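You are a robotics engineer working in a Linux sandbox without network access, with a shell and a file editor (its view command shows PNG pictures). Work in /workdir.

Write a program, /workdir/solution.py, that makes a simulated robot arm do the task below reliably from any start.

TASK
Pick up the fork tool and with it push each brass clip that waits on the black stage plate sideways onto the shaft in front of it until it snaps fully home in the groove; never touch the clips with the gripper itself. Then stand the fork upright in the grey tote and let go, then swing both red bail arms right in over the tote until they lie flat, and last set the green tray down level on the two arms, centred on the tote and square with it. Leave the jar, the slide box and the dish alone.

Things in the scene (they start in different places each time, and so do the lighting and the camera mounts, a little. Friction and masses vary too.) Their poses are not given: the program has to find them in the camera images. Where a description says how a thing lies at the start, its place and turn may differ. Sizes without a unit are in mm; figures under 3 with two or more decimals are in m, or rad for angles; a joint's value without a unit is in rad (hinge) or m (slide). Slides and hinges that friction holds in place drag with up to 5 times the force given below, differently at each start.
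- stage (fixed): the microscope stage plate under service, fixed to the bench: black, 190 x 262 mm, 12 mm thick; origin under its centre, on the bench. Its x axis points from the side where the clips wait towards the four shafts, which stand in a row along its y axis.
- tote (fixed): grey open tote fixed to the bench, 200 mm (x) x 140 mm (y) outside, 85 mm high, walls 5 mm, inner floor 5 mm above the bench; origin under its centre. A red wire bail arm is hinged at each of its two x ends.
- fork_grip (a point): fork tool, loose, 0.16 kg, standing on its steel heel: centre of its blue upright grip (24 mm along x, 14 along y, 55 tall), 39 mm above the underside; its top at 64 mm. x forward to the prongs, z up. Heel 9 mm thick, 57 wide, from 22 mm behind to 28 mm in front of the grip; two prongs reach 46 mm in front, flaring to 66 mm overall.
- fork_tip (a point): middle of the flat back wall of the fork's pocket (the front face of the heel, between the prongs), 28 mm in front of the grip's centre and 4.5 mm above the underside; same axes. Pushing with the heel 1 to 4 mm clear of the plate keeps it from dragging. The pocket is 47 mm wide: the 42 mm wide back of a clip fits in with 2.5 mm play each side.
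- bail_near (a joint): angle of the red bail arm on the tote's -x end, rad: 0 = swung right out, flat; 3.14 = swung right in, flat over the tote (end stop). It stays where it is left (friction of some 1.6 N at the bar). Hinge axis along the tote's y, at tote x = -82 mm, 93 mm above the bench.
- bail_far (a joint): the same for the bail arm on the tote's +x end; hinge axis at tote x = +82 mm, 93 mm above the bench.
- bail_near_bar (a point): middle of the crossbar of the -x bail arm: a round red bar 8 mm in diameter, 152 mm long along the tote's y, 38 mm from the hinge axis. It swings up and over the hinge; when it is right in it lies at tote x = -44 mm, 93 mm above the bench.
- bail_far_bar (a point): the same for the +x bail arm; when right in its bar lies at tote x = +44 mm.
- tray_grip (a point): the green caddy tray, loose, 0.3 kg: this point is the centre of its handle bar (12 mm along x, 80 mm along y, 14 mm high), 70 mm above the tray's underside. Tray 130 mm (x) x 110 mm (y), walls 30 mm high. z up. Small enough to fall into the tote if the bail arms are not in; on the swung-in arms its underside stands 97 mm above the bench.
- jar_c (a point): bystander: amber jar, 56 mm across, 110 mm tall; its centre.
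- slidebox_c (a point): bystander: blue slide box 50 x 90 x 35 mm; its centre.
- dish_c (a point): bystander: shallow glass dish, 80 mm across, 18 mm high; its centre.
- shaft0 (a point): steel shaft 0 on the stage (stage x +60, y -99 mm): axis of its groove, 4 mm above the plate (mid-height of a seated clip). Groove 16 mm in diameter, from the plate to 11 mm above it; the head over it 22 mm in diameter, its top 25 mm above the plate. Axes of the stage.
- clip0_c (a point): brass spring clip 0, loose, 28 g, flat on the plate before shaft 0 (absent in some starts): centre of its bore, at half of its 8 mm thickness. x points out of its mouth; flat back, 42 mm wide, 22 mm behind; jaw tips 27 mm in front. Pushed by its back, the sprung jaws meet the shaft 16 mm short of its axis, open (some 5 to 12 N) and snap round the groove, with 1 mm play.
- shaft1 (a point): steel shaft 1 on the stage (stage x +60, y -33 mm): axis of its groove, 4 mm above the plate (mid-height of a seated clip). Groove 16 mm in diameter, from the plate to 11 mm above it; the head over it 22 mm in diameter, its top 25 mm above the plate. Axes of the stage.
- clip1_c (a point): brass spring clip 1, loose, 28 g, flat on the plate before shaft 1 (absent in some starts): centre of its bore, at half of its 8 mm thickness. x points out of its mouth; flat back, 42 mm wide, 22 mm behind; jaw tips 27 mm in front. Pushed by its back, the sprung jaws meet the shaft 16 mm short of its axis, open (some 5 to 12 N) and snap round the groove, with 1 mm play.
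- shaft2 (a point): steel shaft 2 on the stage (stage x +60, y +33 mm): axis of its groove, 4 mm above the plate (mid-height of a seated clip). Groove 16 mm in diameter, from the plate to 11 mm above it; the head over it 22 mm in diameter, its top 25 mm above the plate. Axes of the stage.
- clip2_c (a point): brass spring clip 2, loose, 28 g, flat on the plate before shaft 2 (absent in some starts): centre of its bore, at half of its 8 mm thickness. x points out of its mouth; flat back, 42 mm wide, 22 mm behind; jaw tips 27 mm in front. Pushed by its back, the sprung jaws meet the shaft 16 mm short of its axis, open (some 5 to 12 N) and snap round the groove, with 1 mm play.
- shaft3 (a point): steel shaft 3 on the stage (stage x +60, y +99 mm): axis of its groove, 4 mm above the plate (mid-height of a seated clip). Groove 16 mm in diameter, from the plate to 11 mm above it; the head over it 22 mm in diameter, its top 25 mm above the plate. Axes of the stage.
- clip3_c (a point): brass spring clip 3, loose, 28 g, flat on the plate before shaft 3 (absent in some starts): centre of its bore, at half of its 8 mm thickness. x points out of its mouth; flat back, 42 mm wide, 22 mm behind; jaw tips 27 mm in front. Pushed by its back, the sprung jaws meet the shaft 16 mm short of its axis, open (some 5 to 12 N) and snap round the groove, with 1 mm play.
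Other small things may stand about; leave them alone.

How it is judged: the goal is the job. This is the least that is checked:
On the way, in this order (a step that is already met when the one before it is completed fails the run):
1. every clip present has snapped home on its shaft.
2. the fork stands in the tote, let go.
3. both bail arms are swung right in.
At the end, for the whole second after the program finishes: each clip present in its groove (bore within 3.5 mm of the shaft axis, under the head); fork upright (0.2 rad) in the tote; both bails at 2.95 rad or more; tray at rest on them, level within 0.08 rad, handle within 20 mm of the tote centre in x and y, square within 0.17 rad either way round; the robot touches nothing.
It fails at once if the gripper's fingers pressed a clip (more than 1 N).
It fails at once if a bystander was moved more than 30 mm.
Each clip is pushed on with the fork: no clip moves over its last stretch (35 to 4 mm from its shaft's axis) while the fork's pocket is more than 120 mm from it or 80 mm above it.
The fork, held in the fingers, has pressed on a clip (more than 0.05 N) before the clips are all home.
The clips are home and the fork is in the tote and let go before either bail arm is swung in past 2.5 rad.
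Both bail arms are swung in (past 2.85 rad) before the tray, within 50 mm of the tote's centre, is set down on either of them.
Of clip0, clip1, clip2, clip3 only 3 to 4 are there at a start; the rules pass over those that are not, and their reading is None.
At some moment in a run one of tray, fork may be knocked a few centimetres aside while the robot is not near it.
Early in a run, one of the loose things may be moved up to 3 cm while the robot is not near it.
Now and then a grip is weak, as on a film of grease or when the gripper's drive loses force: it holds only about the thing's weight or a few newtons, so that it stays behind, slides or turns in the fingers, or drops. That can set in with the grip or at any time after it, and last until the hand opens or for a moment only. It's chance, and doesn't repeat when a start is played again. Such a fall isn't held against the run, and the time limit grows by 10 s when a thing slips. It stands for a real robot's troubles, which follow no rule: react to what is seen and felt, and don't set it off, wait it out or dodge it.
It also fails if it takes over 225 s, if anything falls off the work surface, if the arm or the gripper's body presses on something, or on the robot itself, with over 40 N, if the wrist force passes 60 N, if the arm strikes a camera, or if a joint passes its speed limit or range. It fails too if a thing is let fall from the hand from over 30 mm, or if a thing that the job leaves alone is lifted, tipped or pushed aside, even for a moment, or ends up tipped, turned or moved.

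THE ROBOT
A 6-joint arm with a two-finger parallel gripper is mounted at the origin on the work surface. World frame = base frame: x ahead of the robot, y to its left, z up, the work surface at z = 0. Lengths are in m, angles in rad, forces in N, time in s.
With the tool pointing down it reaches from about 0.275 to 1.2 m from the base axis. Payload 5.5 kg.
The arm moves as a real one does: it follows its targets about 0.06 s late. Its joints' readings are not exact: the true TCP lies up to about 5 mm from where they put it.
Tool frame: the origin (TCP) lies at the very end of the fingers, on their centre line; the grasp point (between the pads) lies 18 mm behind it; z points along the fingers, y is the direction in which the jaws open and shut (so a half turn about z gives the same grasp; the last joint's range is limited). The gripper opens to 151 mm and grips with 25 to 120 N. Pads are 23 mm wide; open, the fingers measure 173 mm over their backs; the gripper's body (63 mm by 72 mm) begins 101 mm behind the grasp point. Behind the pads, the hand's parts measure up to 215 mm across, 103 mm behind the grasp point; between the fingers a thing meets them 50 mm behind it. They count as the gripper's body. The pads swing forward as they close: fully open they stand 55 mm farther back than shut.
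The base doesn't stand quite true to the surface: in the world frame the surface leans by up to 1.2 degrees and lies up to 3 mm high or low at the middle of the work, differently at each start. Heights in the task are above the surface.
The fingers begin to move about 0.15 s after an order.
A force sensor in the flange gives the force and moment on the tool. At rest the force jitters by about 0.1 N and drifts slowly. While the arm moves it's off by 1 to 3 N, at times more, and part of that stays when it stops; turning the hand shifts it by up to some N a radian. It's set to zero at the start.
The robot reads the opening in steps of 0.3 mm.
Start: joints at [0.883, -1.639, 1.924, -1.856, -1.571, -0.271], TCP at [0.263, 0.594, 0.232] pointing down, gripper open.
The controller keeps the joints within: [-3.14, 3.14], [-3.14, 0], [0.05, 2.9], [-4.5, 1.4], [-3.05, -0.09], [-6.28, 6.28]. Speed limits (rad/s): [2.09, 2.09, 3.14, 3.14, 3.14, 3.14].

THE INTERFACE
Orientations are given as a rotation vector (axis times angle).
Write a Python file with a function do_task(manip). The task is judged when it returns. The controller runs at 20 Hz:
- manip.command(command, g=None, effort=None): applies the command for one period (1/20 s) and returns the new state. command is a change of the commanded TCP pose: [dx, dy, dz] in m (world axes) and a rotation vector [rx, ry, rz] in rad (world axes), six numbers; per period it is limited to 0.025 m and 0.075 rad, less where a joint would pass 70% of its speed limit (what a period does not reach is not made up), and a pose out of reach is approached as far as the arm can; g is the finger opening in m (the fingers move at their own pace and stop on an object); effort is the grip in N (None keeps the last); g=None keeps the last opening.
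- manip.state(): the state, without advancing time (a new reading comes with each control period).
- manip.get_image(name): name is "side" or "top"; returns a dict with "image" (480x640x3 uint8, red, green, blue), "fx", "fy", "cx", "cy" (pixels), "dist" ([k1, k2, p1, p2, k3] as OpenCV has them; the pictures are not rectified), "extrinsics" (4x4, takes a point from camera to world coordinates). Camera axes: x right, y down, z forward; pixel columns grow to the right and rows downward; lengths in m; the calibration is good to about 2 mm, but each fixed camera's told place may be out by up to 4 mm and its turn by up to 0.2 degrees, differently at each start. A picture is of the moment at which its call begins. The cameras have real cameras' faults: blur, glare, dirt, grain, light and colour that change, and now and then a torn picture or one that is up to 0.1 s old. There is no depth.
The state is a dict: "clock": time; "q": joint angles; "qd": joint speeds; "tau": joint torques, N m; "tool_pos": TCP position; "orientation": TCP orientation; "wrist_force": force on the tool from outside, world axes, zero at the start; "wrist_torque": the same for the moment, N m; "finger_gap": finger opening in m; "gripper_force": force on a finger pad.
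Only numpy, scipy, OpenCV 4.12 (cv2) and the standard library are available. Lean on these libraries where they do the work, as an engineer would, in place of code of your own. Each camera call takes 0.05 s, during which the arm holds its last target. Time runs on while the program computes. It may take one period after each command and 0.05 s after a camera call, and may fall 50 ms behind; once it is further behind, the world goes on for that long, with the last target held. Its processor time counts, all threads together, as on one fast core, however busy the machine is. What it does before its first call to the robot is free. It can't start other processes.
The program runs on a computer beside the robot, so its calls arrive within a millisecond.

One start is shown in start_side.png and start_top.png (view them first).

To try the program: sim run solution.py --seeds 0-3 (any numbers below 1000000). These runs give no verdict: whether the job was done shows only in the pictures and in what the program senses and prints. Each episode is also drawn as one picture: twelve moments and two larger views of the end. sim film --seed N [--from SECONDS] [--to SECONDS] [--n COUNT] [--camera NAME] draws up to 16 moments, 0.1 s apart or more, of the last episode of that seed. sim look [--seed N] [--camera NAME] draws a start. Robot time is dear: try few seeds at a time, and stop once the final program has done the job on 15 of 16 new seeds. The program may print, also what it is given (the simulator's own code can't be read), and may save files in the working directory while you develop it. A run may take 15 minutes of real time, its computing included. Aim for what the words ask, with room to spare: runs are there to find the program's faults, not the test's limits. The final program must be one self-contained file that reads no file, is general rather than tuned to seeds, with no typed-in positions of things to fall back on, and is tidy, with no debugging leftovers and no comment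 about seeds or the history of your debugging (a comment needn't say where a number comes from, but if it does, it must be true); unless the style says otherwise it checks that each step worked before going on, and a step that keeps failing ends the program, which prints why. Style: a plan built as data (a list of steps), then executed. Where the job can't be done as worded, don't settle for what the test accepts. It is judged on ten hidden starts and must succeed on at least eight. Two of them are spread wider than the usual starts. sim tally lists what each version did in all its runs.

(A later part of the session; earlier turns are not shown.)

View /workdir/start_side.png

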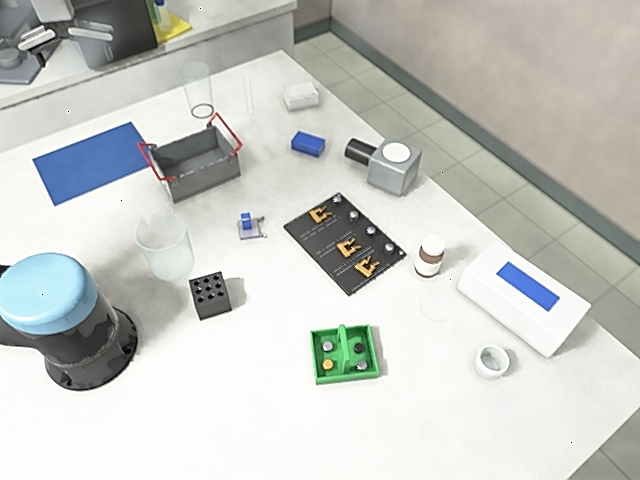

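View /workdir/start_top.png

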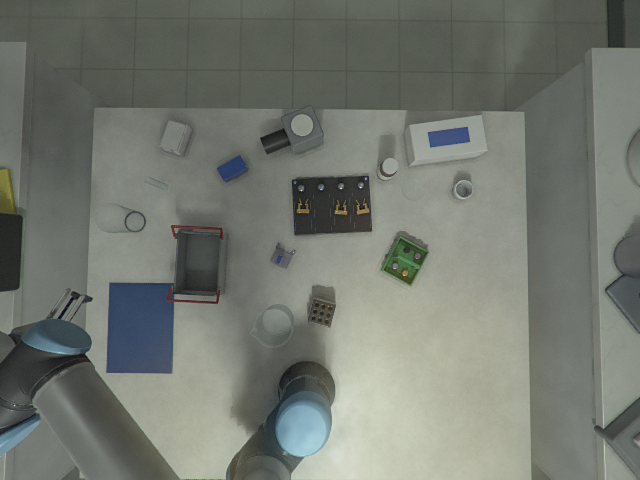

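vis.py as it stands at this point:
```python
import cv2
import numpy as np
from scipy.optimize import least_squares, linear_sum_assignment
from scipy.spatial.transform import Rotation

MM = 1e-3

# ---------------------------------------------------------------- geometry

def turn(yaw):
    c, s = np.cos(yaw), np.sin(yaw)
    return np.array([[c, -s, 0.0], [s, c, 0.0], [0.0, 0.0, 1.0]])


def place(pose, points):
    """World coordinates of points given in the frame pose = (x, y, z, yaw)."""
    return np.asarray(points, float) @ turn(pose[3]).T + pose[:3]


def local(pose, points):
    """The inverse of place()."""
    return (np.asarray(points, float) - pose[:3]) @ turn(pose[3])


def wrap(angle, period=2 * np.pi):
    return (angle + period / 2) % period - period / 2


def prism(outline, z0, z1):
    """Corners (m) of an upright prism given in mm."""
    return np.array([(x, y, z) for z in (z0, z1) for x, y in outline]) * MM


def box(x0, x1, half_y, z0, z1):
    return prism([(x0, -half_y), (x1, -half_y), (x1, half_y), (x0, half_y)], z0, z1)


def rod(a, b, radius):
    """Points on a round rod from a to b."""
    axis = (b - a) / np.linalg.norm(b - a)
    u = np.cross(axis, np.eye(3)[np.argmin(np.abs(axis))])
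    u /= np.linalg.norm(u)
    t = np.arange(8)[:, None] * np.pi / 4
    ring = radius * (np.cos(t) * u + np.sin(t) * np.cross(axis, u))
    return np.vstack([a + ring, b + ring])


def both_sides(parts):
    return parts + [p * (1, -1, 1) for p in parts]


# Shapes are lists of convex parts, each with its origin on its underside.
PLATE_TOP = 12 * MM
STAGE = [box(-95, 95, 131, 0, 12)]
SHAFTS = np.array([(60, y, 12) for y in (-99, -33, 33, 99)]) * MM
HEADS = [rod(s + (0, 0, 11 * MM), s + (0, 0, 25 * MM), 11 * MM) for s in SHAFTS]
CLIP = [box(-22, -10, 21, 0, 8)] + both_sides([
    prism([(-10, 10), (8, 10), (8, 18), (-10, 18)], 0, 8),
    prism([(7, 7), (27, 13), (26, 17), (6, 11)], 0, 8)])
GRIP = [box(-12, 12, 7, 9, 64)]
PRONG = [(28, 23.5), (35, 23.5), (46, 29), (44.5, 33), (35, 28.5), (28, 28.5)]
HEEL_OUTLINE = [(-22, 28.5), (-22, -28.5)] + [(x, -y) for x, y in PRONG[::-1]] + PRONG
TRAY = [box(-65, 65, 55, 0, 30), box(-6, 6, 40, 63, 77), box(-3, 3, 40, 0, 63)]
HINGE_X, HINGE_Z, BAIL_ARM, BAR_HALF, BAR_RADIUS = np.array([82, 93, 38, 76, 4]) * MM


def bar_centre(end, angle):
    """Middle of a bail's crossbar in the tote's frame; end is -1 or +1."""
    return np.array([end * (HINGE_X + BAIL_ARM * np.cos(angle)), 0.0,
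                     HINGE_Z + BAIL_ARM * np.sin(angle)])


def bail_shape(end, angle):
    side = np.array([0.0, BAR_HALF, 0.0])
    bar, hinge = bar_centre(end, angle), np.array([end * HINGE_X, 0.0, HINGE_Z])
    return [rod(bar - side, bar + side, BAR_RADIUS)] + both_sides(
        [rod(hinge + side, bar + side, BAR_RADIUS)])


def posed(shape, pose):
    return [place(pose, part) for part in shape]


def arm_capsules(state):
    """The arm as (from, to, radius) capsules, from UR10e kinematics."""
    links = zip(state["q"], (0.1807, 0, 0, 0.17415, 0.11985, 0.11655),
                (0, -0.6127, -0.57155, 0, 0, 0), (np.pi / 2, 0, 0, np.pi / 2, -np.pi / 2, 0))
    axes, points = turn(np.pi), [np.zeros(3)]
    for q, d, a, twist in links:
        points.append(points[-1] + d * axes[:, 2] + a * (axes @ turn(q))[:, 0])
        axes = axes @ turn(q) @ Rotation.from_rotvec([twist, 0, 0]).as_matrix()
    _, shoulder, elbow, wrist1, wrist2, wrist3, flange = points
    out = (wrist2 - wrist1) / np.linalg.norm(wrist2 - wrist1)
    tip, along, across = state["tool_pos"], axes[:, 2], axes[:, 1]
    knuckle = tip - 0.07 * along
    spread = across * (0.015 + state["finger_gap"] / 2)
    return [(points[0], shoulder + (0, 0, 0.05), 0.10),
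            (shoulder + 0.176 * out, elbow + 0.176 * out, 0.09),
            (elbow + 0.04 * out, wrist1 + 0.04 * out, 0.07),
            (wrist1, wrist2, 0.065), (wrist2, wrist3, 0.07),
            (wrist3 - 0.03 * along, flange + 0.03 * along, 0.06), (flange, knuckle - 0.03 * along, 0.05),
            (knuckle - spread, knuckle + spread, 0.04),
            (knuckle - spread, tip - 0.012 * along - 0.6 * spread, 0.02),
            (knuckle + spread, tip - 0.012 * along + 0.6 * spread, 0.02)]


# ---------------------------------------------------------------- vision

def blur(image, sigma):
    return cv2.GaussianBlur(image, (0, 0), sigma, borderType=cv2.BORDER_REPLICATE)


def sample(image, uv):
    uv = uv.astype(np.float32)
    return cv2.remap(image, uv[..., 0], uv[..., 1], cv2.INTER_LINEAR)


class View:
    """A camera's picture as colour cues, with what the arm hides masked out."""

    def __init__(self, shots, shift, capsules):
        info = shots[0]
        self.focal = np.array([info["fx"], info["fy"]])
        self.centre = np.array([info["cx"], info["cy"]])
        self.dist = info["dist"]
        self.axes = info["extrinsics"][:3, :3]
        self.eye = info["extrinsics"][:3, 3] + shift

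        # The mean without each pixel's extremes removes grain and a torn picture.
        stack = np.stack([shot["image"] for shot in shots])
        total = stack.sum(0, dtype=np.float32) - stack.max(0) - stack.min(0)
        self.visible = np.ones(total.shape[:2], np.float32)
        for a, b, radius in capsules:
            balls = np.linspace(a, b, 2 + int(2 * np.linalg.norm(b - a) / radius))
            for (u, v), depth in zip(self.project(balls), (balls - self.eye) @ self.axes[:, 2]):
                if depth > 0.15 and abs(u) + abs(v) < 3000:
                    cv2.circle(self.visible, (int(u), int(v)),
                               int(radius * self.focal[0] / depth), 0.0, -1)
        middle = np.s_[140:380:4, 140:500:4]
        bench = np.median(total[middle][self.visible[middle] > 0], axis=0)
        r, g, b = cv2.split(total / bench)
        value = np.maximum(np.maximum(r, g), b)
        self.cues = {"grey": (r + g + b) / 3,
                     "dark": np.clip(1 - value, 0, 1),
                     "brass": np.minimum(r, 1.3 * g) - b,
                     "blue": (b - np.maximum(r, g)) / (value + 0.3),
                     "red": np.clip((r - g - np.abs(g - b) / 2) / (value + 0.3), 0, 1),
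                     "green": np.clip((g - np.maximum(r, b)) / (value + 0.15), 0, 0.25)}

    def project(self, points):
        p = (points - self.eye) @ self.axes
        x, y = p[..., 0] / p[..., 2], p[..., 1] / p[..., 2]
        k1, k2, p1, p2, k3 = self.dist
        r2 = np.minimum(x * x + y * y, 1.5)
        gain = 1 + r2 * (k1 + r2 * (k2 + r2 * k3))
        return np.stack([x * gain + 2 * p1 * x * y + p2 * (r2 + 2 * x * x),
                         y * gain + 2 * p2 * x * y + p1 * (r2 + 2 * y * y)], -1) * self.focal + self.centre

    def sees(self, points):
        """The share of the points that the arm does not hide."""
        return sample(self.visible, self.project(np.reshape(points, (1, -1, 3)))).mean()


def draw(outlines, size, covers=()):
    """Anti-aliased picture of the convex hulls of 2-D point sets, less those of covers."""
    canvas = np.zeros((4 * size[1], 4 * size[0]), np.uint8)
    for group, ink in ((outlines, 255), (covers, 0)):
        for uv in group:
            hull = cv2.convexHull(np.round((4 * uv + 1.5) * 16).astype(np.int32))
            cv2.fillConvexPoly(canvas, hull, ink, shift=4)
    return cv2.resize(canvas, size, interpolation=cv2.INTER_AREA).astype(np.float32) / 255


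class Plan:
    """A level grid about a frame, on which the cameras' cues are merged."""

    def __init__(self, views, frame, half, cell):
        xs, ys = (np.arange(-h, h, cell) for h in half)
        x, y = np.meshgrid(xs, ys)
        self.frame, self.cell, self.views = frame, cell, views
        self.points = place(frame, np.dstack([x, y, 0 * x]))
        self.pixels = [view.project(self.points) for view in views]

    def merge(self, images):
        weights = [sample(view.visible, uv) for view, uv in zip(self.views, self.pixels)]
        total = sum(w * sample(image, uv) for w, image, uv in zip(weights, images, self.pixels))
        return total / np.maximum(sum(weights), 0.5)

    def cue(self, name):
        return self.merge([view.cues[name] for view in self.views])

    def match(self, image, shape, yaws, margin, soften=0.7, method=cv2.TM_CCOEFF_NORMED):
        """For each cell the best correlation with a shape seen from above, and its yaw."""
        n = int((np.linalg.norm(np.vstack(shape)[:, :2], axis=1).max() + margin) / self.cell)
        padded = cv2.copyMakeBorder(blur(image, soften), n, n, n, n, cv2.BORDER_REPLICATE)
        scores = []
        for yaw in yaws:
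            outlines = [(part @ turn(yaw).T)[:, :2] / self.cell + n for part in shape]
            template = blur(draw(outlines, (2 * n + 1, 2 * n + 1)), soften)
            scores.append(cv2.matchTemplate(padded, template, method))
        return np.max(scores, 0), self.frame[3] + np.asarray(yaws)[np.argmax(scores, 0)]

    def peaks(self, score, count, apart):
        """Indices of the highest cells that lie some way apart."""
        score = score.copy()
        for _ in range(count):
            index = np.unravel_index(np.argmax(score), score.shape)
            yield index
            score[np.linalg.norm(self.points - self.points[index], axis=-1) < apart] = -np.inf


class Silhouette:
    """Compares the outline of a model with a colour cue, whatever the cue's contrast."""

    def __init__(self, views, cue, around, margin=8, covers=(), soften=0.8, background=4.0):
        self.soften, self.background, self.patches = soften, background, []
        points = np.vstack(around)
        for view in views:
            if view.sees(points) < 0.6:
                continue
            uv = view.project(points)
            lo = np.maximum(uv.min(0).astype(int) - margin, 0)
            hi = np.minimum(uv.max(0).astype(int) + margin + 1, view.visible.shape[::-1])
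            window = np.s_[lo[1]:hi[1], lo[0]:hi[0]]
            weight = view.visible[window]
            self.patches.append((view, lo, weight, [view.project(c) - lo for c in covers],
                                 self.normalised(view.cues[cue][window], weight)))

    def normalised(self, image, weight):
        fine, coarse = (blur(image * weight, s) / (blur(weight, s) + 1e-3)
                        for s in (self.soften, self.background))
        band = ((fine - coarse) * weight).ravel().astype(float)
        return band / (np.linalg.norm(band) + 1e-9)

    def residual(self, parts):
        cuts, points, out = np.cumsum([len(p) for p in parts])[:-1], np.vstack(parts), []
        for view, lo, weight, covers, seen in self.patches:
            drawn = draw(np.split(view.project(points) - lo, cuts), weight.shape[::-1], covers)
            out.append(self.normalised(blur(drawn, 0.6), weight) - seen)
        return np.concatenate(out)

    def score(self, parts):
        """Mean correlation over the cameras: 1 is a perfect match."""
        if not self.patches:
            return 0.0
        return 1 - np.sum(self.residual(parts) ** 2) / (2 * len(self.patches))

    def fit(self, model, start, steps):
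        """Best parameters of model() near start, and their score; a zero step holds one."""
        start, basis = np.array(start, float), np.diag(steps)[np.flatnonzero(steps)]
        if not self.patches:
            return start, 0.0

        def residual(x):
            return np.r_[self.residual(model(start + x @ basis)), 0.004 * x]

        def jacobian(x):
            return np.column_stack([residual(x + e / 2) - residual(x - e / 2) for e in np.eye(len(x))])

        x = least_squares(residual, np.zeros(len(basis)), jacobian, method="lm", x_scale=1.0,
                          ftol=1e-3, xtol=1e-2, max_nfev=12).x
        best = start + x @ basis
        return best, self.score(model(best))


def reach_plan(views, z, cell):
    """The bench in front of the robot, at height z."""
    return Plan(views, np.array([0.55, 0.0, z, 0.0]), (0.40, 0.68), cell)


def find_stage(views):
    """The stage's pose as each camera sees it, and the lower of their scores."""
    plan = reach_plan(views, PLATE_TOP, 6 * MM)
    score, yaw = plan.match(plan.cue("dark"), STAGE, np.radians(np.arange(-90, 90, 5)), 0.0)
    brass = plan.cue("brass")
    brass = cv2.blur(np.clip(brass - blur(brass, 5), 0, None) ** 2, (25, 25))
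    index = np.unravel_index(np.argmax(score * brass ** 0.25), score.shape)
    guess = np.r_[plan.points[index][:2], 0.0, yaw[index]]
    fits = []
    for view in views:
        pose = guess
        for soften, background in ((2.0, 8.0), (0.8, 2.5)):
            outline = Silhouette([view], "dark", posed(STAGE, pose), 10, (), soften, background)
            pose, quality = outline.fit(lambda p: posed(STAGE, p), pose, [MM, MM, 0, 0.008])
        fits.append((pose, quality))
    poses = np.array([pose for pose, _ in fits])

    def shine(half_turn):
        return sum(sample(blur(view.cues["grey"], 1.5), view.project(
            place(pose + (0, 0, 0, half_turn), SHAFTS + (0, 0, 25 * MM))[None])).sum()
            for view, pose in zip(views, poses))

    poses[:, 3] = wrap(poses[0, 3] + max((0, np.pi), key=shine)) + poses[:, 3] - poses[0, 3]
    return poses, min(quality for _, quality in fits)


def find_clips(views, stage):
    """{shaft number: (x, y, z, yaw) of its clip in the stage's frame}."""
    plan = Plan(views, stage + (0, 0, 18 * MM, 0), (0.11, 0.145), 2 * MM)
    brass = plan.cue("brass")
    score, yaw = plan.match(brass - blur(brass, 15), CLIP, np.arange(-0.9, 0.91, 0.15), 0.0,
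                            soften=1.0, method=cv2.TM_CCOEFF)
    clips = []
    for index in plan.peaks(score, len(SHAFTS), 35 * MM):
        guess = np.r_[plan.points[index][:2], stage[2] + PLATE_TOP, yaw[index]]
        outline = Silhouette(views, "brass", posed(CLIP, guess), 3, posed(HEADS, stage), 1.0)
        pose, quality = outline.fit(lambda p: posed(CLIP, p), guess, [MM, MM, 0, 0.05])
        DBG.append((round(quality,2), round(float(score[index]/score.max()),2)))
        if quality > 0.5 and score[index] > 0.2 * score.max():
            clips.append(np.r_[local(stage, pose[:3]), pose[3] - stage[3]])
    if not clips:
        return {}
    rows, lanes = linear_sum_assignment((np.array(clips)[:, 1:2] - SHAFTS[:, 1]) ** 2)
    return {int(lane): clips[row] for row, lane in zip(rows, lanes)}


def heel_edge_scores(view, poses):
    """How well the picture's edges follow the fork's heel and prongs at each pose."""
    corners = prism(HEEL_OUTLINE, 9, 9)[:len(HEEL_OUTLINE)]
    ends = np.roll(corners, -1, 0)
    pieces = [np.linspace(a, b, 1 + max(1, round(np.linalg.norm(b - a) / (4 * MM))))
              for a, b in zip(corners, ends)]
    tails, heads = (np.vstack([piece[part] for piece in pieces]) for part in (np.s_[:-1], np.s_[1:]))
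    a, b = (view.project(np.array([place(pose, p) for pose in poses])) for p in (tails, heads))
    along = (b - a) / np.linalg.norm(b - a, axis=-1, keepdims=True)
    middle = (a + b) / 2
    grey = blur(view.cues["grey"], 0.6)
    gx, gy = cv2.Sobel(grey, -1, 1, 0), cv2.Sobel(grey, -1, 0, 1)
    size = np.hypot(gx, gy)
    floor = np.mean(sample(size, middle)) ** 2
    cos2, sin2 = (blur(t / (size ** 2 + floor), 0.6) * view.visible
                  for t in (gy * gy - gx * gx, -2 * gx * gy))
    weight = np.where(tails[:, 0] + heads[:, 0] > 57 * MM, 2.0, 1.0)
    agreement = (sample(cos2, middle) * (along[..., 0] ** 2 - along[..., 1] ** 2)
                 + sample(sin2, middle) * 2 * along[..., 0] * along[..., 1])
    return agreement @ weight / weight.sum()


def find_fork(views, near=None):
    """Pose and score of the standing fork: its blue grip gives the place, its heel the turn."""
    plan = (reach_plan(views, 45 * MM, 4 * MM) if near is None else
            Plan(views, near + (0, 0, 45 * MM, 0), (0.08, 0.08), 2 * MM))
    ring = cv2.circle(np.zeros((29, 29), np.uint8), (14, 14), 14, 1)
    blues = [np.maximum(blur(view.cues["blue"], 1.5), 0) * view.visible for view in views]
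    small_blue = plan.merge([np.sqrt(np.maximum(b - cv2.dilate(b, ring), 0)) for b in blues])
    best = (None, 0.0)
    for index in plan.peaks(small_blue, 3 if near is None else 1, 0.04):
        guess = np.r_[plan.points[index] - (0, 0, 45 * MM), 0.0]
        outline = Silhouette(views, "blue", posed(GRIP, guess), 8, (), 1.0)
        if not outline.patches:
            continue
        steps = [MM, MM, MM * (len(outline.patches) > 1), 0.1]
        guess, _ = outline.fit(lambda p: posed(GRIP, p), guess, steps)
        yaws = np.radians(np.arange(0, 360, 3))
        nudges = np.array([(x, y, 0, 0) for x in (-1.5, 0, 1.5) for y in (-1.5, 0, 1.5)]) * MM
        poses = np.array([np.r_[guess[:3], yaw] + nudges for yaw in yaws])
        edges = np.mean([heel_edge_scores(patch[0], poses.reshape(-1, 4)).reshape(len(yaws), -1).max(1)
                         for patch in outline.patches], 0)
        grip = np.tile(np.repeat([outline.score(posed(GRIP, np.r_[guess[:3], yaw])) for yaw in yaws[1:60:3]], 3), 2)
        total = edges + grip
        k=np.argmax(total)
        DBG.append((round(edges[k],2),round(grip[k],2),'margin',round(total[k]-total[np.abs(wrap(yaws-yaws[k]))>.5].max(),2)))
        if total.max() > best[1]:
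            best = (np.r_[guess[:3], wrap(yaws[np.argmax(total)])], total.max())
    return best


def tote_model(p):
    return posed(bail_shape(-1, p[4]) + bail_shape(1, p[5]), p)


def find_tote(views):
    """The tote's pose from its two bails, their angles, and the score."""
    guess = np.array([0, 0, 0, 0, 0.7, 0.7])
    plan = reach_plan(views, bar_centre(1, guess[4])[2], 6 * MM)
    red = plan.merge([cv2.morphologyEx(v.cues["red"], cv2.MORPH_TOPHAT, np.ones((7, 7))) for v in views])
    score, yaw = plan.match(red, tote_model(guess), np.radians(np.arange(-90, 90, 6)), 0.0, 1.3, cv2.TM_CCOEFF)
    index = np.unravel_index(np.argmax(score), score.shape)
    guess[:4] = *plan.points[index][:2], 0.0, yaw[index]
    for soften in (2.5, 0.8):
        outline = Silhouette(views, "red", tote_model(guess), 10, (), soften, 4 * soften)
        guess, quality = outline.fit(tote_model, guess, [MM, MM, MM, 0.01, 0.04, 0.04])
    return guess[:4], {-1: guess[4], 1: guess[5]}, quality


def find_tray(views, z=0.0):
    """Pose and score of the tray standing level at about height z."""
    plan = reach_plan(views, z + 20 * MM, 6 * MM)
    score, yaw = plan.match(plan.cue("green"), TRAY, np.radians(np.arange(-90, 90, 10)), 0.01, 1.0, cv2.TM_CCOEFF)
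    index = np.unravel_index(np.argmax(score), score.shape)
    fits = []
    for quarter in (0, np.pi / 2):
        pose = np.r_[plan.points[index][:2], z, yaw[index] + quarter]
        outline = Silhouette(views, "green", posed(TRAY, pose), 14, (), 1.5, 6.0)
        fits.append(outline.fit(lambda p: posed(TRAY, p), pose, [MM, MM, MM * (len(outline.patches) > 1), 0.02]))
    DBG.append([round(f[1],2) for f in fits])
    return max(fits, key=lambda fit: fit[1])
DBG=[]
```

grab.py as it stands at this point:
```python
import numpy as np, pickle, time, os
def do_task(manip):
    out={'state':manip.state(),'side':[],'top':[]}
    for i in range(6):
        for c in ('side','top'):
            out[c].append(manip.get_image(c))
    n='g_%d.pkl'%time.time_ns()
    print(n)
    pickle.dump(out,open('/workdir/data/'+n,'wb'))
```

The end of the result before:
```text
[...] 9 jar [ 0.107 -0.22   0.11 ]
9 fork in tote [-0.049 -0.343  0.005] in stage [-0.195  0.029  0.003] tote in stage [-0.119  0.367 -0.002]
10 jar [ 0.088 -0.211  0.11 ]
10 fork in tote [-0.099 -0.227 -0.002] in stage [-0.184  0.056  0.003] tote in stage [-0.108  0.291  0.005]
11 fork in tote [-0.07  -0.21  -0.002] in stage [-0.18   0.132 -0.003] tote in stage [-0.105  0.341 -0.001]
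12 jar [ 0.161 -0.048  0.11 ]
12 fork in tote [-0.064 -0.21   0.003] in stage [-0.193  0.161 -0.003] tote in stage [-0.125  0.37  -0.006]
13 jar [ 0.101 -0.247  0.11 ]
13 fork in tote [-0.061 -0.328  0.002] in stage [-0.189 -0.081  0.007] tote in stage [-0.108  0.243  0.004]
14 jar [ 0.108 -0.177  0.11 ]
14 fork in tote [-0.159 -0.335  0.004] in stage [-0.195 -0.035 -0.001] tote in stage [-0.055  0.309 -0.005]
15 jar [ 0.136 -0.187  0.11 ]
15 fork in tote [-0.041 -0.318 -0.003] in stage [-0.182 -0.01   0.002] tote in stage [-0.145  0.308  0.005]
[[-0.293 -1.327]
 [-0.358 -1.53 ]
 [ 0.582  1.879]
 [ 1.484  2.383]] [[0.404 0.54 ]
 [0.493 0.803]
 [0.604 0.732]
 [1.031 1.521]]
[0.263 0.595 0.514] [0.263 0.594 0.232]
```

```bash
cd /workdir; python3 - <<'E'
s=open('vis.py').read()
import re
s='\n'.join(l for l in s.split('\n') if 'DBG' not in l and 'k=np.argmax' not in l)
s=s.replace('''CLIP = [box(-22, -10, 21, 0, 8)] + both_sides([
    prism([(-10, 10), (8, 10), (8, 18), (-10, 18)], 0, 8),
    prism([(7, 7), (27, 13), (26, 17), (6, 11)], 0, 8)])''','''CLIP = [box(-22, -10, 21, 5, 8)] + both_sides([  # the bright upper part only
    prism([(-10, 10), (8, 10), (8, 18), (-10, 18)], 5, 8),
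    prism([(7, 7), (27, 13), (26, 17), (6, 11)], 5, 8)])''')
s=s.replace("import cv2\n","from collections import Counter, deque\nfrom typing import Callable, NamedTuple\n\nimport cv2\n")
s=s.rstrip()+'''


def find_bail(views, tote, end):
    """Angle and score of one bail of a tote whose pose is known."""
    def model(p):
        return posed(bail_shape(end, p[0]), tote)

    outline = Silhouette(views, "red", model([0.0]) + model([np.pi / 2]) + model([np.pi]), 5)
    start = max(np.arange(0, 3.25, 0.16), key=lambda angle: outline.score(model([angle])))
    (angle,), quality = outline.fit(model, [start], [0.04])
    return angle, quality


# ---------------------------------------------------------------- the arm

UP = np.array([0.0, 0.0, 1.0])
DOWN = -UP
PERIOD = 0.05


class Fault(Exception):
    """A step did not have the effect it should have had."""


class Slip(Fault):
    """The thing in the fingers has moved in them or is gone."""


class Arm:
    """Moves the tool, always pointing down; pos and yaw are its commanded pose."""

    def __init__(self, manip):
        self.manip = manip
        self.state = manip.state()
        self.forces = deque([self.state["wrist_force"]], maxlen=3)
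        self.resync()

    def resync(self):
        x_axis = Rotation.from_rotvec(self.state["orientation"]).as_matrix()[:, 0]
        self.pos, self.yaw = np.array(self.state["tool_pos"]), np.arctan2(x_axis[1], x_axis[0])

    @property
    def gap(self):
        return self.state["finger_gap"]

    def tick(self, shift=(0.0, 0.0, 0.0), spin=0.0, gap=None, effort=None):
        self.state = self.manip.command(np.r_[shift, 0.0, 0.0, spin], gap, effort)
        self.pos, self.yaw = self.pos + shift, self.yaw + spin
        self.forces.append(self.state["wrist_force"])

    def wait(self, periods):
        for _ in range(periods):
            self.tick()

    def tare(self):
        self.wait(3)
        return np.mean(self.forces, 0)

    def stop(self):
        """Drop the part of the command that the arm has not yet followed."""
        self.tick(np.clip(self.state["tool_pos"] - self.pos, -0.025, 0.025))

    def move(self, target, yaw=None, speed=0.38, limit=20.0, holding=None):
        """Straight move; stops if it meets something or loses what it is holding."""
        shift, spin = target - self.pos, 0.0 if yaw is None else yaw - self.yaw
        length = np.linalg.norm(shift)
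        seconds = max(np.pi / 2 * max(length / speed, abs(spin) / 1.3), np.sqrt(5 * length))
        ease = (1 - np.cos(np.linspace(0, np.pi, 3 + int(seconds / PERIOD)))) / 2
        zero = np.mean(self.forces, 0)
        for part in np.diff(ease):
            self.tick(part * shift, part * spin)
            load = self.forces[-1] - zero
            if np.linalg.norm(load) > limit and load @ shift < 0:
                self.stop()
                self.tick(-2 * MM * shift / length)
                raise Fault("the hand met something on its way")
            if holding:
                self.expect_grip(holding)

    def rise(self, z, **options):
        if z > self.pos[2]:
            self.move(np.r_[self.pos[:2], z], **options)

    def touch(self, direction, distance, speed=8 * MM, force=4.0, holding=None):
        """Creep until something is felt; the tool's position there, or None."""
        zero = self.tare()
        for _ in range(int(np.ceil(distance / (speed * PERIOD)))):
            self.tick(direction * speed * PERIOD)
            if (zero - self.forces[-1]) @ direction > force:
                spot = np.array(self.state["tool_pos"])
                self.tick(spot - 0.4 * MM * direction - self.pos)
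                return spot
            if holding:
                self.expect_grip(holding)
        return None

    def fingers(self, gap, effort=None):
        """Order an opening and wait until the fingers stand still."""
        gaps = []
        while len(gaps) < 7 or (np.ptp(gaps[-3:]) > 0.4 * MM and len(gaps) < 40):
            self.tick(gap=gap, effort=effort)
            gaps.append(self.gap)

    def holds(self, width):
        return abs(self.gap - width) < 2.5 * MM

    def expect_grip(self, width):
        if not self.holds(width):
            raise Slip(f"the fingers are {self.gap / MM:.1f} mm apart, not {width / MM:.0f}")


# ---------------------------------------------------------------- the job

TRAVEL_Z = 0.19                      # fingertips, clear of everything the hand passes over
GRIP_WIDTH, BAR_WIDTH, HANDLE_WIDTH = 14 * MM, 8 * MM, 12 * MM
FORK_TIP_Z, TRAY_TIP_Z = 20 * MM, 50 * MM     # fingertips above the underside of what they hold
WALL_AHEAD, PRONGS_AHEAD, CLIP_BACK, HEAD_RADIUS = 28 * MM, 46 * MM, 22 * MM, 11 * MM
TOTE_FLOOR, TRAY_SEAT = 5 * MM, 97 * MM
HEEL_CLEARANCE = 2.3 * MM
PROBED_SHAFT = 2


class Job:
    """The steps of the job and what is known of the scene."""

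    def __init__(self, manip):
        self.manip, self.arm = manip, Arm(manip)
        self.start = self.arm.pos.copy()
        self.shifts = {"top": np.zeros(3), "side": np.zeros(3)}
        self.stage = self.tote = self.fork = self.tray = None
        self.clips, self.bails = {}, {}
        self.felt_stage = None       # stage frame in which the tool's position is that of the fork
        self.last_touch = None       # where the fork last touched the plate, in felt_stage
        self.tote_shift = np.zeros(4)  # the tote as the hand found it less the tote as seen

    # ---- looking

    def look(self):
        self.arm.wait(4)
        shots = [[self.manip.get_image(name) for name in self.shifts] for _ in range(5)]
        capsules = arm_capsules(self.arm.state)
        return [View(series, shift, capsules) for series, shift in zip(zip(*shots), self.shifts.values())]

    def stand_back(self, share=1.0):
        """Withdraw from the tote some share of the way to the start, and look."""
        self.arm.rise(TRAVEL_Z)
        above_tote = np.r_[self.tote[:2], TRAVEL_Z]
        self.arm.move(above_tote + share * (self.start - above_tote))
        return self.look()

    def survey(self):
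        views = self.look()
        poses, quality = find_stage(views)
        if quality < 0.15 or np.linalg.norm(poses[0, :2] - poses[1, :2]) > 0.03:
            raise Fault("the cameras do not agree on the stage")
        # Each camera is moved so that both see the stage in the same place.
        self.stage = np.average(poses, 0, weights=(0.7, 0.3))
        for name, view, pose in zip(self.shifts, views, poses):
            self.shifts[name] += (self.stage - pose)[:3]
            view.eye = view.eye + (self.stage - pose)[:3]
        self.clips = find_clips(views, self.stage)
        if len(self.clips) < 3:
            raise Fault(f"only {len(self.clips)} clips seen")
        self.tote, self.bails, quality = find_tote(views)
        if quality < 0.5:
            raise Fault("the tote is not seen")
        self.fork = find_fork(views)

    def waiting_clips(self):
        return [lane for lane, clip in self.clips.items()
                if np.linalg.norm(clip[:2] - SHAFTS[lane, :2]) > 6 * MM]

    def look_at_clips(self):
        seen = find_clips(self.look(), self.stage)
        self.clips.update(seen)
        return seen

    # ---- the fork

    def pick_fork(self):
        arm = self.arm
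        if self.fork is None:
            self.let_go_of_fork()
            self.fork = find_fork(self.stand_back())
        fork, self.fork = self.fork, None
        if fork is None:
            raise Fault("the fork is not seen standing anywhere")
        arm.tick(gap=GRIP_WIDTH + 28 * MM, effort=120)
        arm.move(np.r_[fork[:2], 0.15] + 0.03 * UP, fork[3])
        again = find_fork(self.look(), near=fork)
        if again is None:
            raise Fault("the fork is no longer where it was")
        if np.linalg.norm(again[:2] - fork[:2]) > 4 * MM:
            fork = again
        arm.move(fork[:3] + 80 * MM * UP, fork[3])
        arm.move(fork[:3] + FORK_TIP_Z * UP, speed=0.08, limit=10.0)
        arm.fingers(0.0, 120)
        arm.expect_grip(GRIP_WIDTH)
        self.felt_stage = self.stage + (0, 0, FORK_TIP_Z, 0)
        self.last_touch = None

    def let_go_of_fork(self):
        """Stand the fork down if the fingers still have it, and open them."""
        arm = self.arm
        if arm.gap > 5 * MM and arm.state["gripper_force"] > 0:
            if self.last_touch is not None:
                here = local(self.felt_stage, arm.pos)
                arm.move(place(self.felt_stage, (min(here[0], -65 * MM), here[1], here[2])), speed=0.06)
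            arm.touch(DOWN, arm.pos[2] - FORK_TIP_Z + 5 * MM, speed=10 * MM, force=3.0)
        arm.fingers(GRIP_WIDTH + 22 * MM)
        self.last_touch = None

    def fork_to(self, x=None, y=None, z=None, **options):
        """Move the fork's grip in the stage's frame; z is that of its underside."""
        here = local(self.felt_stage, self.arm.pos)
        target = [old if new is None else new for old, new in zip(here, (x, y, z))]
        self.arm.move(place(self.felt_stage, target), self.stage[3], holding=GRIP_WIDTH, **options)

    def fork_touch(self, direction, distance, what, **options):
        spot = self.arm.touch(turn(self.stage[3]) @ direction, distance, holding=GRIP_WIDTH, **options)
        if spot is None:
            raise Slip(f"the fork did not feel {what}")
        return local(self.felt_stage, spot)

    def touch_plate(self):
        """Feel the plate under the fork and hover just clear of it."""
        here = local(self.felt_stage, self.arm.pos)
        if self.last_touch is None:
            expected, tolerance, speed = PLATE_TOP, 8 * MM, 9 * MM
        else:
            expected, speed = self.last_touch[2], 6 * MM
            tolerance = 1.5 * MM + 0.025 * np.linalg.norm(here[:2] - self.last_touch[:2])
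        self.last_touch = np.r_[here[:2], expected]
        self.last_touch = self.fork_touch(DOWN, here[2] - expected + tolerance, "the plate", speed=speed)
        if abs(self.last_touch[2] - expected) > tolerance:
            raise Slip("the fork met the plate too soon")
        self.fork_to(z=self.last_touch[2] + HEEL_CLEARANCE)

    def behind_clips(self):
        """Stage x of the fork's grip at which the prongs pass behind every waiting clip."""
        backs = [place(self.clips[lane], CLIP[0])[:, 0].min() for lane in self.waiting_clips()]
        return min(backs + [-15 * MM]) - PRONGS_AHEAD - 6 * MM

    def feel_stage(self):
        """Find the plate's height and, with the pocket around a shaft's head, its place."""
        if not self.waiting_clips():
            return
        arm, shaft = self.arm, SHAFTS[PROBED_SHAFT]
        if self.last_touch is None:
            self.fork_to(z=PLATE_TOP + 40 * MM, speed=0.15) if False else arm.rise(self.felt_stage[2] + PLATE_TOP + 32 * MM, speed=0.15, holding=GRIP_WIDTH)
        self.fork_to(self.behind_clips() - 5 * MM, shaft[1], speed=0.25)
        self.look_at_clips()
        self.fork_to(self.behind_clips() - 5 * MM)
        self.touch_plate()
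        self.fork_to(z=self.last_touch[2] + 14.5 * MM)
        against_head = shaft[0] - HEAD_RADIUS - WALL_AHEAD
        self.fork_to(against_head - 10 * MM, speed=0.15)
        x = self.fork_touch((1, 0, 0), 20 * MM, "the shaft")[0]
        self.fork_to(x - 1.5 * MM)
        left = self.fork_touch((0, 1, 0), 26 * MM, "the shaft with its right prong", speed=10 * MM)[1]
        self.fork_to(y=left - 21 * MM, speed=0.1)
        right = self.fork_touch((0, -1, 0), 12 * MM, "the shaft with its left prong", speed=10 * MM)[1]
        LOG("probe", (x - against_head) / MM, (left - right) / MM, ((left + right) / 2 - shaft[1]) / MM, self.last_touch / MM)
        error = np.array([x - against_head, (left + right) / 2 - shaft[1], 0.0])
        self.felt_stage[:3] += turn(self.stage[3]) @ error
        self.fork_to(y=shaft[1], speed=0.1)
        self.fork_to(self.behind_clips(), speed=0.2)
        self.fork_to(z=self.last_touch[2] + 5 * MM, speed=0.03, limit=8.0)

    def seat_clip(self, lane):
        if lane not in self.waiting_clips():
            return
        shaft = SHAFTS[lane]
        self.fork_to(z=self.last_touch[2] + 5 * MM, speed=0.03, limit=8.0)
        self.fork_to(self.behind_clips(), speed=0.15)
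        back = place(self.clips[lane], (-CLIP_BACK, 0, 0))
        entry = back[1] + np.clip(shaft[1] - back[1], -3 * MM, 3 * MM)
        self.fork_to(y=entry, speed=0.15)
        self.touch_plate()

        # Gather the clip in the pocket and line it up while its jaws are short of the shaft.
        home = shaft[0] - CLIP_BACK - WALL_AHEAD
        lined_up = home - 27 * MM
        gathered = min(back[0] - WALL_AHEAD + 3 * MM, lined_up)
        self.fork_to(gathered, speed=0.05, limit=10.0)
        self.fork_to(lined_up, shaft[1], speed=0.04, limit=10.0)
        self.touch_plate()

        short = self.press_home(home)
        self.fork_to(home - 30 * MM, speed=0.08)
        self.fork_to(self.behind_clips(), z=self.last_touch[2] + 5 * MM, speed=0.15)
        seen = self.look_at_clips()
        LOG("clip", lane, short / MM, {k: ((c[:2] - SHAFTS[k, :2]) / MM).round(1).tolist() for k, c in seen.items()})
        if short < -3.5 * MM:
            raise Slip("the fork gave way in the fingers")
        if lane not in seen and short < 3 * MM:
            self.clips[lane] = np.r_[shaft, 0.0]
        if lane in self.waiting_clips():
            raise (Slip if short < 3 * MM else Fault)(f"clip {lane} is not home")

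    def press_home(self, home):
        """Push to the stop, giving way sideways and upwards; how far short of home it ended."""
        arm, axes = self.arm, turn(self.stage[3])
        zero = arm.tare()
        while True:
            short = home - local(self.felt_stage, arm.state["tool_pos"])[0]
            load = (arm.forces[-1] - zero) @ axes
            if -load[0] > (15.0 if short < 2 * MM else 28.0) or short < -4 * MM:
                arm.stop()
                return short
            arm.expect_grip(GRIP_WIDTH)
            excess = load - np.clip(load, -2.5, 2.5)
            give = np.clip(0.02 * MM * excess, -0.3 * MM, 0.3 * MM)
            forward = (14 if short > 3 * MM else 6) * MM * PERIOD
            arm.tick(axes @ (forward, give[1], max(give[2], 0.0) / 2))

    def carry_fork_to_tote(self):
        """Bring the fork over the tote, from where both cameras see the clips."""
        self.last_touch = None
        self.arm.rise(0.17, speed=0.2, holding=GRIP_WIDTH)
        self.arm.move(place(self.tote, (0, 0, 0.17)), self.tote[3] + np.pi / 2, speed=0.3, holding=GRIP_WIDTH)
        seen = self.look_at_clips()
        LOG("clips", {k: ((c[:2] - SHAFTS[k, :2]) / MM).round(1).tolist() for k, c in seen.items()})
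        if self.waiting_clips():
            raise Fault(f"clips {self.waiting_clips()} are not home")

    def stand_fork(self):
        arm = self.arm
        standing = place(self.tote, (0, 0, TOTE_FLOOR + FORK_TIP_Z))
        arm.move(standing + 30 * MM * UP, speed=0.15, limit=10.0, holding=GRIP_WIDTH)
        spot = arm.touch(DOWN, 40 * MM, speed=10 * MM, force=3.5, holding=GRIP_WIDTH)
        LOG("floor", None if spot is None else (spot - standing) / MM)
        arm.fingers(GRIP_WIDTH + 20 * MM)
        arm.rise(0.11, speed=0.2)
        views = self.stand_back(0.5)
        LOG("fork in tote", local(self.tote, find_fork(views, near=self.tote + (0, 0, TOTE_FLOOR, 0))[:3]) / MM)

    # ---- the bails

    def swing_bail(self, end):
        arm, angle = self.arm, self.bails[end]
        tote = self.tote + self.tote_shift
        along = turn(tote[3])[:, 0]
        bar = place(tote, bar_centre(end, angle))
        arm.tick(gap=BAR_WIDTH + 22 * MM, effort=25)
        arm.rise(0.16)
        arm.move(np.r_[bar[:2], 0.16], tote[3] + np.pi / 2)
        arm.move(bar + 11 * MM * UP, speed=0.15, limit=10.0)
        spot = arm.touch(DOWN, 28 * MM, speed=10 * MM)
        LOG("bar depth", (bar[2] - arm.pos[2]) / MM, spot is not None)
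        if spot is not None:
            arm.move(spot + 1.5 * MM * UP)

        # Close slowly, letting the bar centre the hand.
        zero = arm.tare()
        for gap in np.r_[np.arange(arm.gap, 0, -1.5 * MM), np.zeros(8)]:
            load = (arm.forces[-1] - zero) @ along
            arm.tick(along * np.clip(0.03 * MM * (load - np.clip(load, -1, 1)), -MM, MM), gap=gap)
        LOG("bar", arm.gap / MM, local(tote, arm.pos) / MM - bar_centre(end, angle) / MM)
        arm.expect_grip(BAR_WIDTH)

        while angle < np.pi + 0.35:
            load = arm.forces[-1] - zero
            if angle > np.pi - 0.3 and load[2] > 22.0:
                arm.stop()
                break
            spoke = end * np.cos(angle) * along + np.sin(angle) * UP
            radial = load @ spoke
            give = 0.025 * MM * (radial - np.clip(radial, -2, 2)) * (spoke @ along) * along
            step = (0.9 if angle < np.pi - 0.15 else 0.25) * PERIOD
            arm.tick(turn(tote[3]) @ (bar_centre(end, angle + step) - bar_centre(end, angle)) + give)
            angle += step
            arm.expect_grip(BAR_WIDTH)
        LOG("swung", angle, local(tote, arm.pos) / MM)
        arm.fingers(BAR_WIDTH + 14 * MM)
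        arm.rise(0.16)

    def check_bails(self):
        views = self.stand_back(0.5)
        for end in self.bails:
            LOG("bail", end, find_bail(views, self.tote, end))
        self.tray, _ = find_tray(views)

    # ---- the tray

    def pick_tray(self):
        arm, tray = self.arm, self.tray
        arm.tick(gap=HANDLE_WIDTH + 32 * MM, effort=100)
        yaw = np.pi / 2 + wrap(tray[3], np.pi)
        arm.move(np.r_[tray[:2], TRAVEL_Z] + (0, 0.06, 0), yaw)
        again, quality = find_tray(self.look(), tray[2])
        LOG("tray", tray, again, quality)
        tray = again
        yaw = np.pi / 2 + wrap(tray[3], np.pi)
        arm.move(tray[:3] + 95 * MM * UP, yaw)
        arm.move(tray[:3] + TRAY_TIP_Z * UP, speed=0.08, limit=10.0)
        arm.fingers(0.0, 100)
        arm.expect_grip(HANDLE_WIDTH)

    def set_tray_down(self):
        arm = self.arm
        tote = self.tote + self.tote_shift
        seated = place(tote, (0, 0, TRAY_SEAT + TRAY_TIP_Z))
        arm.rise(seated[2] + 45 * MM, speed=0.2, holding=HANDLE_WIDTH)
        arm.move(seated + 45 * MM * UP, tote[3] + np.pi / 2, speed=0.3, holding=HANDLE_WIDTH)
        arm.move(seated + 28 * MM * UP, speed=0.05, limit=8.0, holding=HANDLE_WIDTH)
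        spot = arm.touch(DOWN, 40 * MM, speed=10 * MM, force=5.0, holding=HANDLE_WIDTH)
        LOG("seat", None if spot is None else (spot - seated) / MM)
        arm.fingers(HANDLE_WIDTH + 24 * MM)
        arm.rise(seated[2] + 55 * MM, speed=0.15)
        views = self.stand_back()
        tray, quality = find_tray(views, self.tote[2] + TRAY_SEAT)
        LOG("tray at", local(self.tote, tray[:3]) / MM, wrap(tray[3] - self.tote[3], np.pi), quality)


def do_task(manip):
    job = Job(manip)
    for name, action in [("survey", job.survey), ("pick", job.pick_fork), ("feel", job.feel_stage)] + [
        (f"clip{k}", lambda k=k: job.seat_clip(k)) for k in (3, 2, 1, 0)] + [
        ("carry", job.carry_fork_to_tote), ("stand", job.stand_fork), ("near", lambda: job.swing_bail(-1)),
        ("far", lambda: job.swing_bail(1)), ("chk", job.check_bails), ("tray", job.pick_tray), ("set", job.set_tray_down)]:
        LOG(name)
        action()
'''
s=s.replace('''    return best


def tote_model''','''    return best[0] if best[1] > 0.7 else None


def tote_model''')
open('solution.py','w').write(s)
E
cat > devtail.py <<'E'

# ---- dev wrapper
import pickle as _pk, time as _tm, traceback as _tb
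np.set_printoptions(precision=3, suppress=True, linewidth=200)
_inner = do_task
class _Spy:
    def __init__(s, m): s.m=m; s.log=[]; s.ims=[]; s.marks=[]
    def state(s): return s.m.state()
    def command(s, c, g=None, effort=None):
        st=s.m.command(c,g,effort); s.log.append(dict(st,cmd=np.array(c))); return st
    def get_image(s, n):
        im=s.m.get_image(n); s.ims.append((n,s.log[-1] if s.log else s.m.state(),im)); return im
_spy=None
def LOG(*a):
    t=_spy.log[-1]['clock'] if _spy.log else 0
    _spy.marks.append((t,a))
    print('%.1f'%t,*[round(float(x),3) if isinstance(x,(float,np.floating)) else x for x in a])
def do_task(manip):
    global _spy
    _spy=_Spy(manip)
    try: _inner(_spy)
    except Exception: print(_tb.format_exc()[-700:])
    finally:
        n='r_%d.pkl'%_tm.time_ns(); print('saved',n)
        _pk.dump((_spy.log,_spy.ims,_spy.marks),open('/workdir/data/'+n,'wb'))
E
cat > run.sh <<'E'
#!/bin/bash
cat solution.py devtail.py > dev.py
sim run dev.py --seeds $1 > o_$1.txt
python3 - o_$1.txt <<'P'
import re,os,sys
t=open(sys.argv[1]).read()
for b in re.split(r'(?m)^(?=seed \d+:)',t):
    m=re.match(r'seed (\d+):.*?saved (r_\d+\.pkl)',b,re.S)
    if m: os.rename('data/'+m[2],'data/run%s.pkl'%m[1])
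print(t)
P
E
chmod +x run.sh; df -h . | tail -1; time ./run.sh 3
```

```text
/dev/vda        252G  2.1G   80G   3% /
seed 3: ran (8.42 s, 0.57 s of it while the program computed)
  peaks (forces smoothed over 0.04 s; joint_speed as a share of its limit): {'wrist_N': 17.57, 'joint_speed': 0.43}
  printed:
    0.0 survey
    0.2 pick
    Traceback (most recent call last):
      File "/workdir/dev.py", line 840, in do_task
        try: _inner(_spy)
             ~~~~~~^^^^^^
      File "/workdir/dev.py", line 819, in do_task
        action()
        ~~~~~~^^
      File "/workdir/dev.py", line 594, in pick_fork
        arm.expect_grip(GRIP_WIDTH)
        ~~~~~~~~~~~~~~~^^^^^^^^^^^^
      File "/workdir/dev.py", line 505, in expect_grip
        raise Slip(f"the fingers are {self.gap / MM:.1f} mm apart, not {width / MM:.0f}")
    program.Slip: the fingers are 9.2 mm apart, not 14
    
    saved r_1799219245259692957.pkl
seed 3 drawn, picture: /workdir/pics/film_18_3.png
1 run


real	0m34.262s
user	0m0.098s
sys	0m0.028s
```

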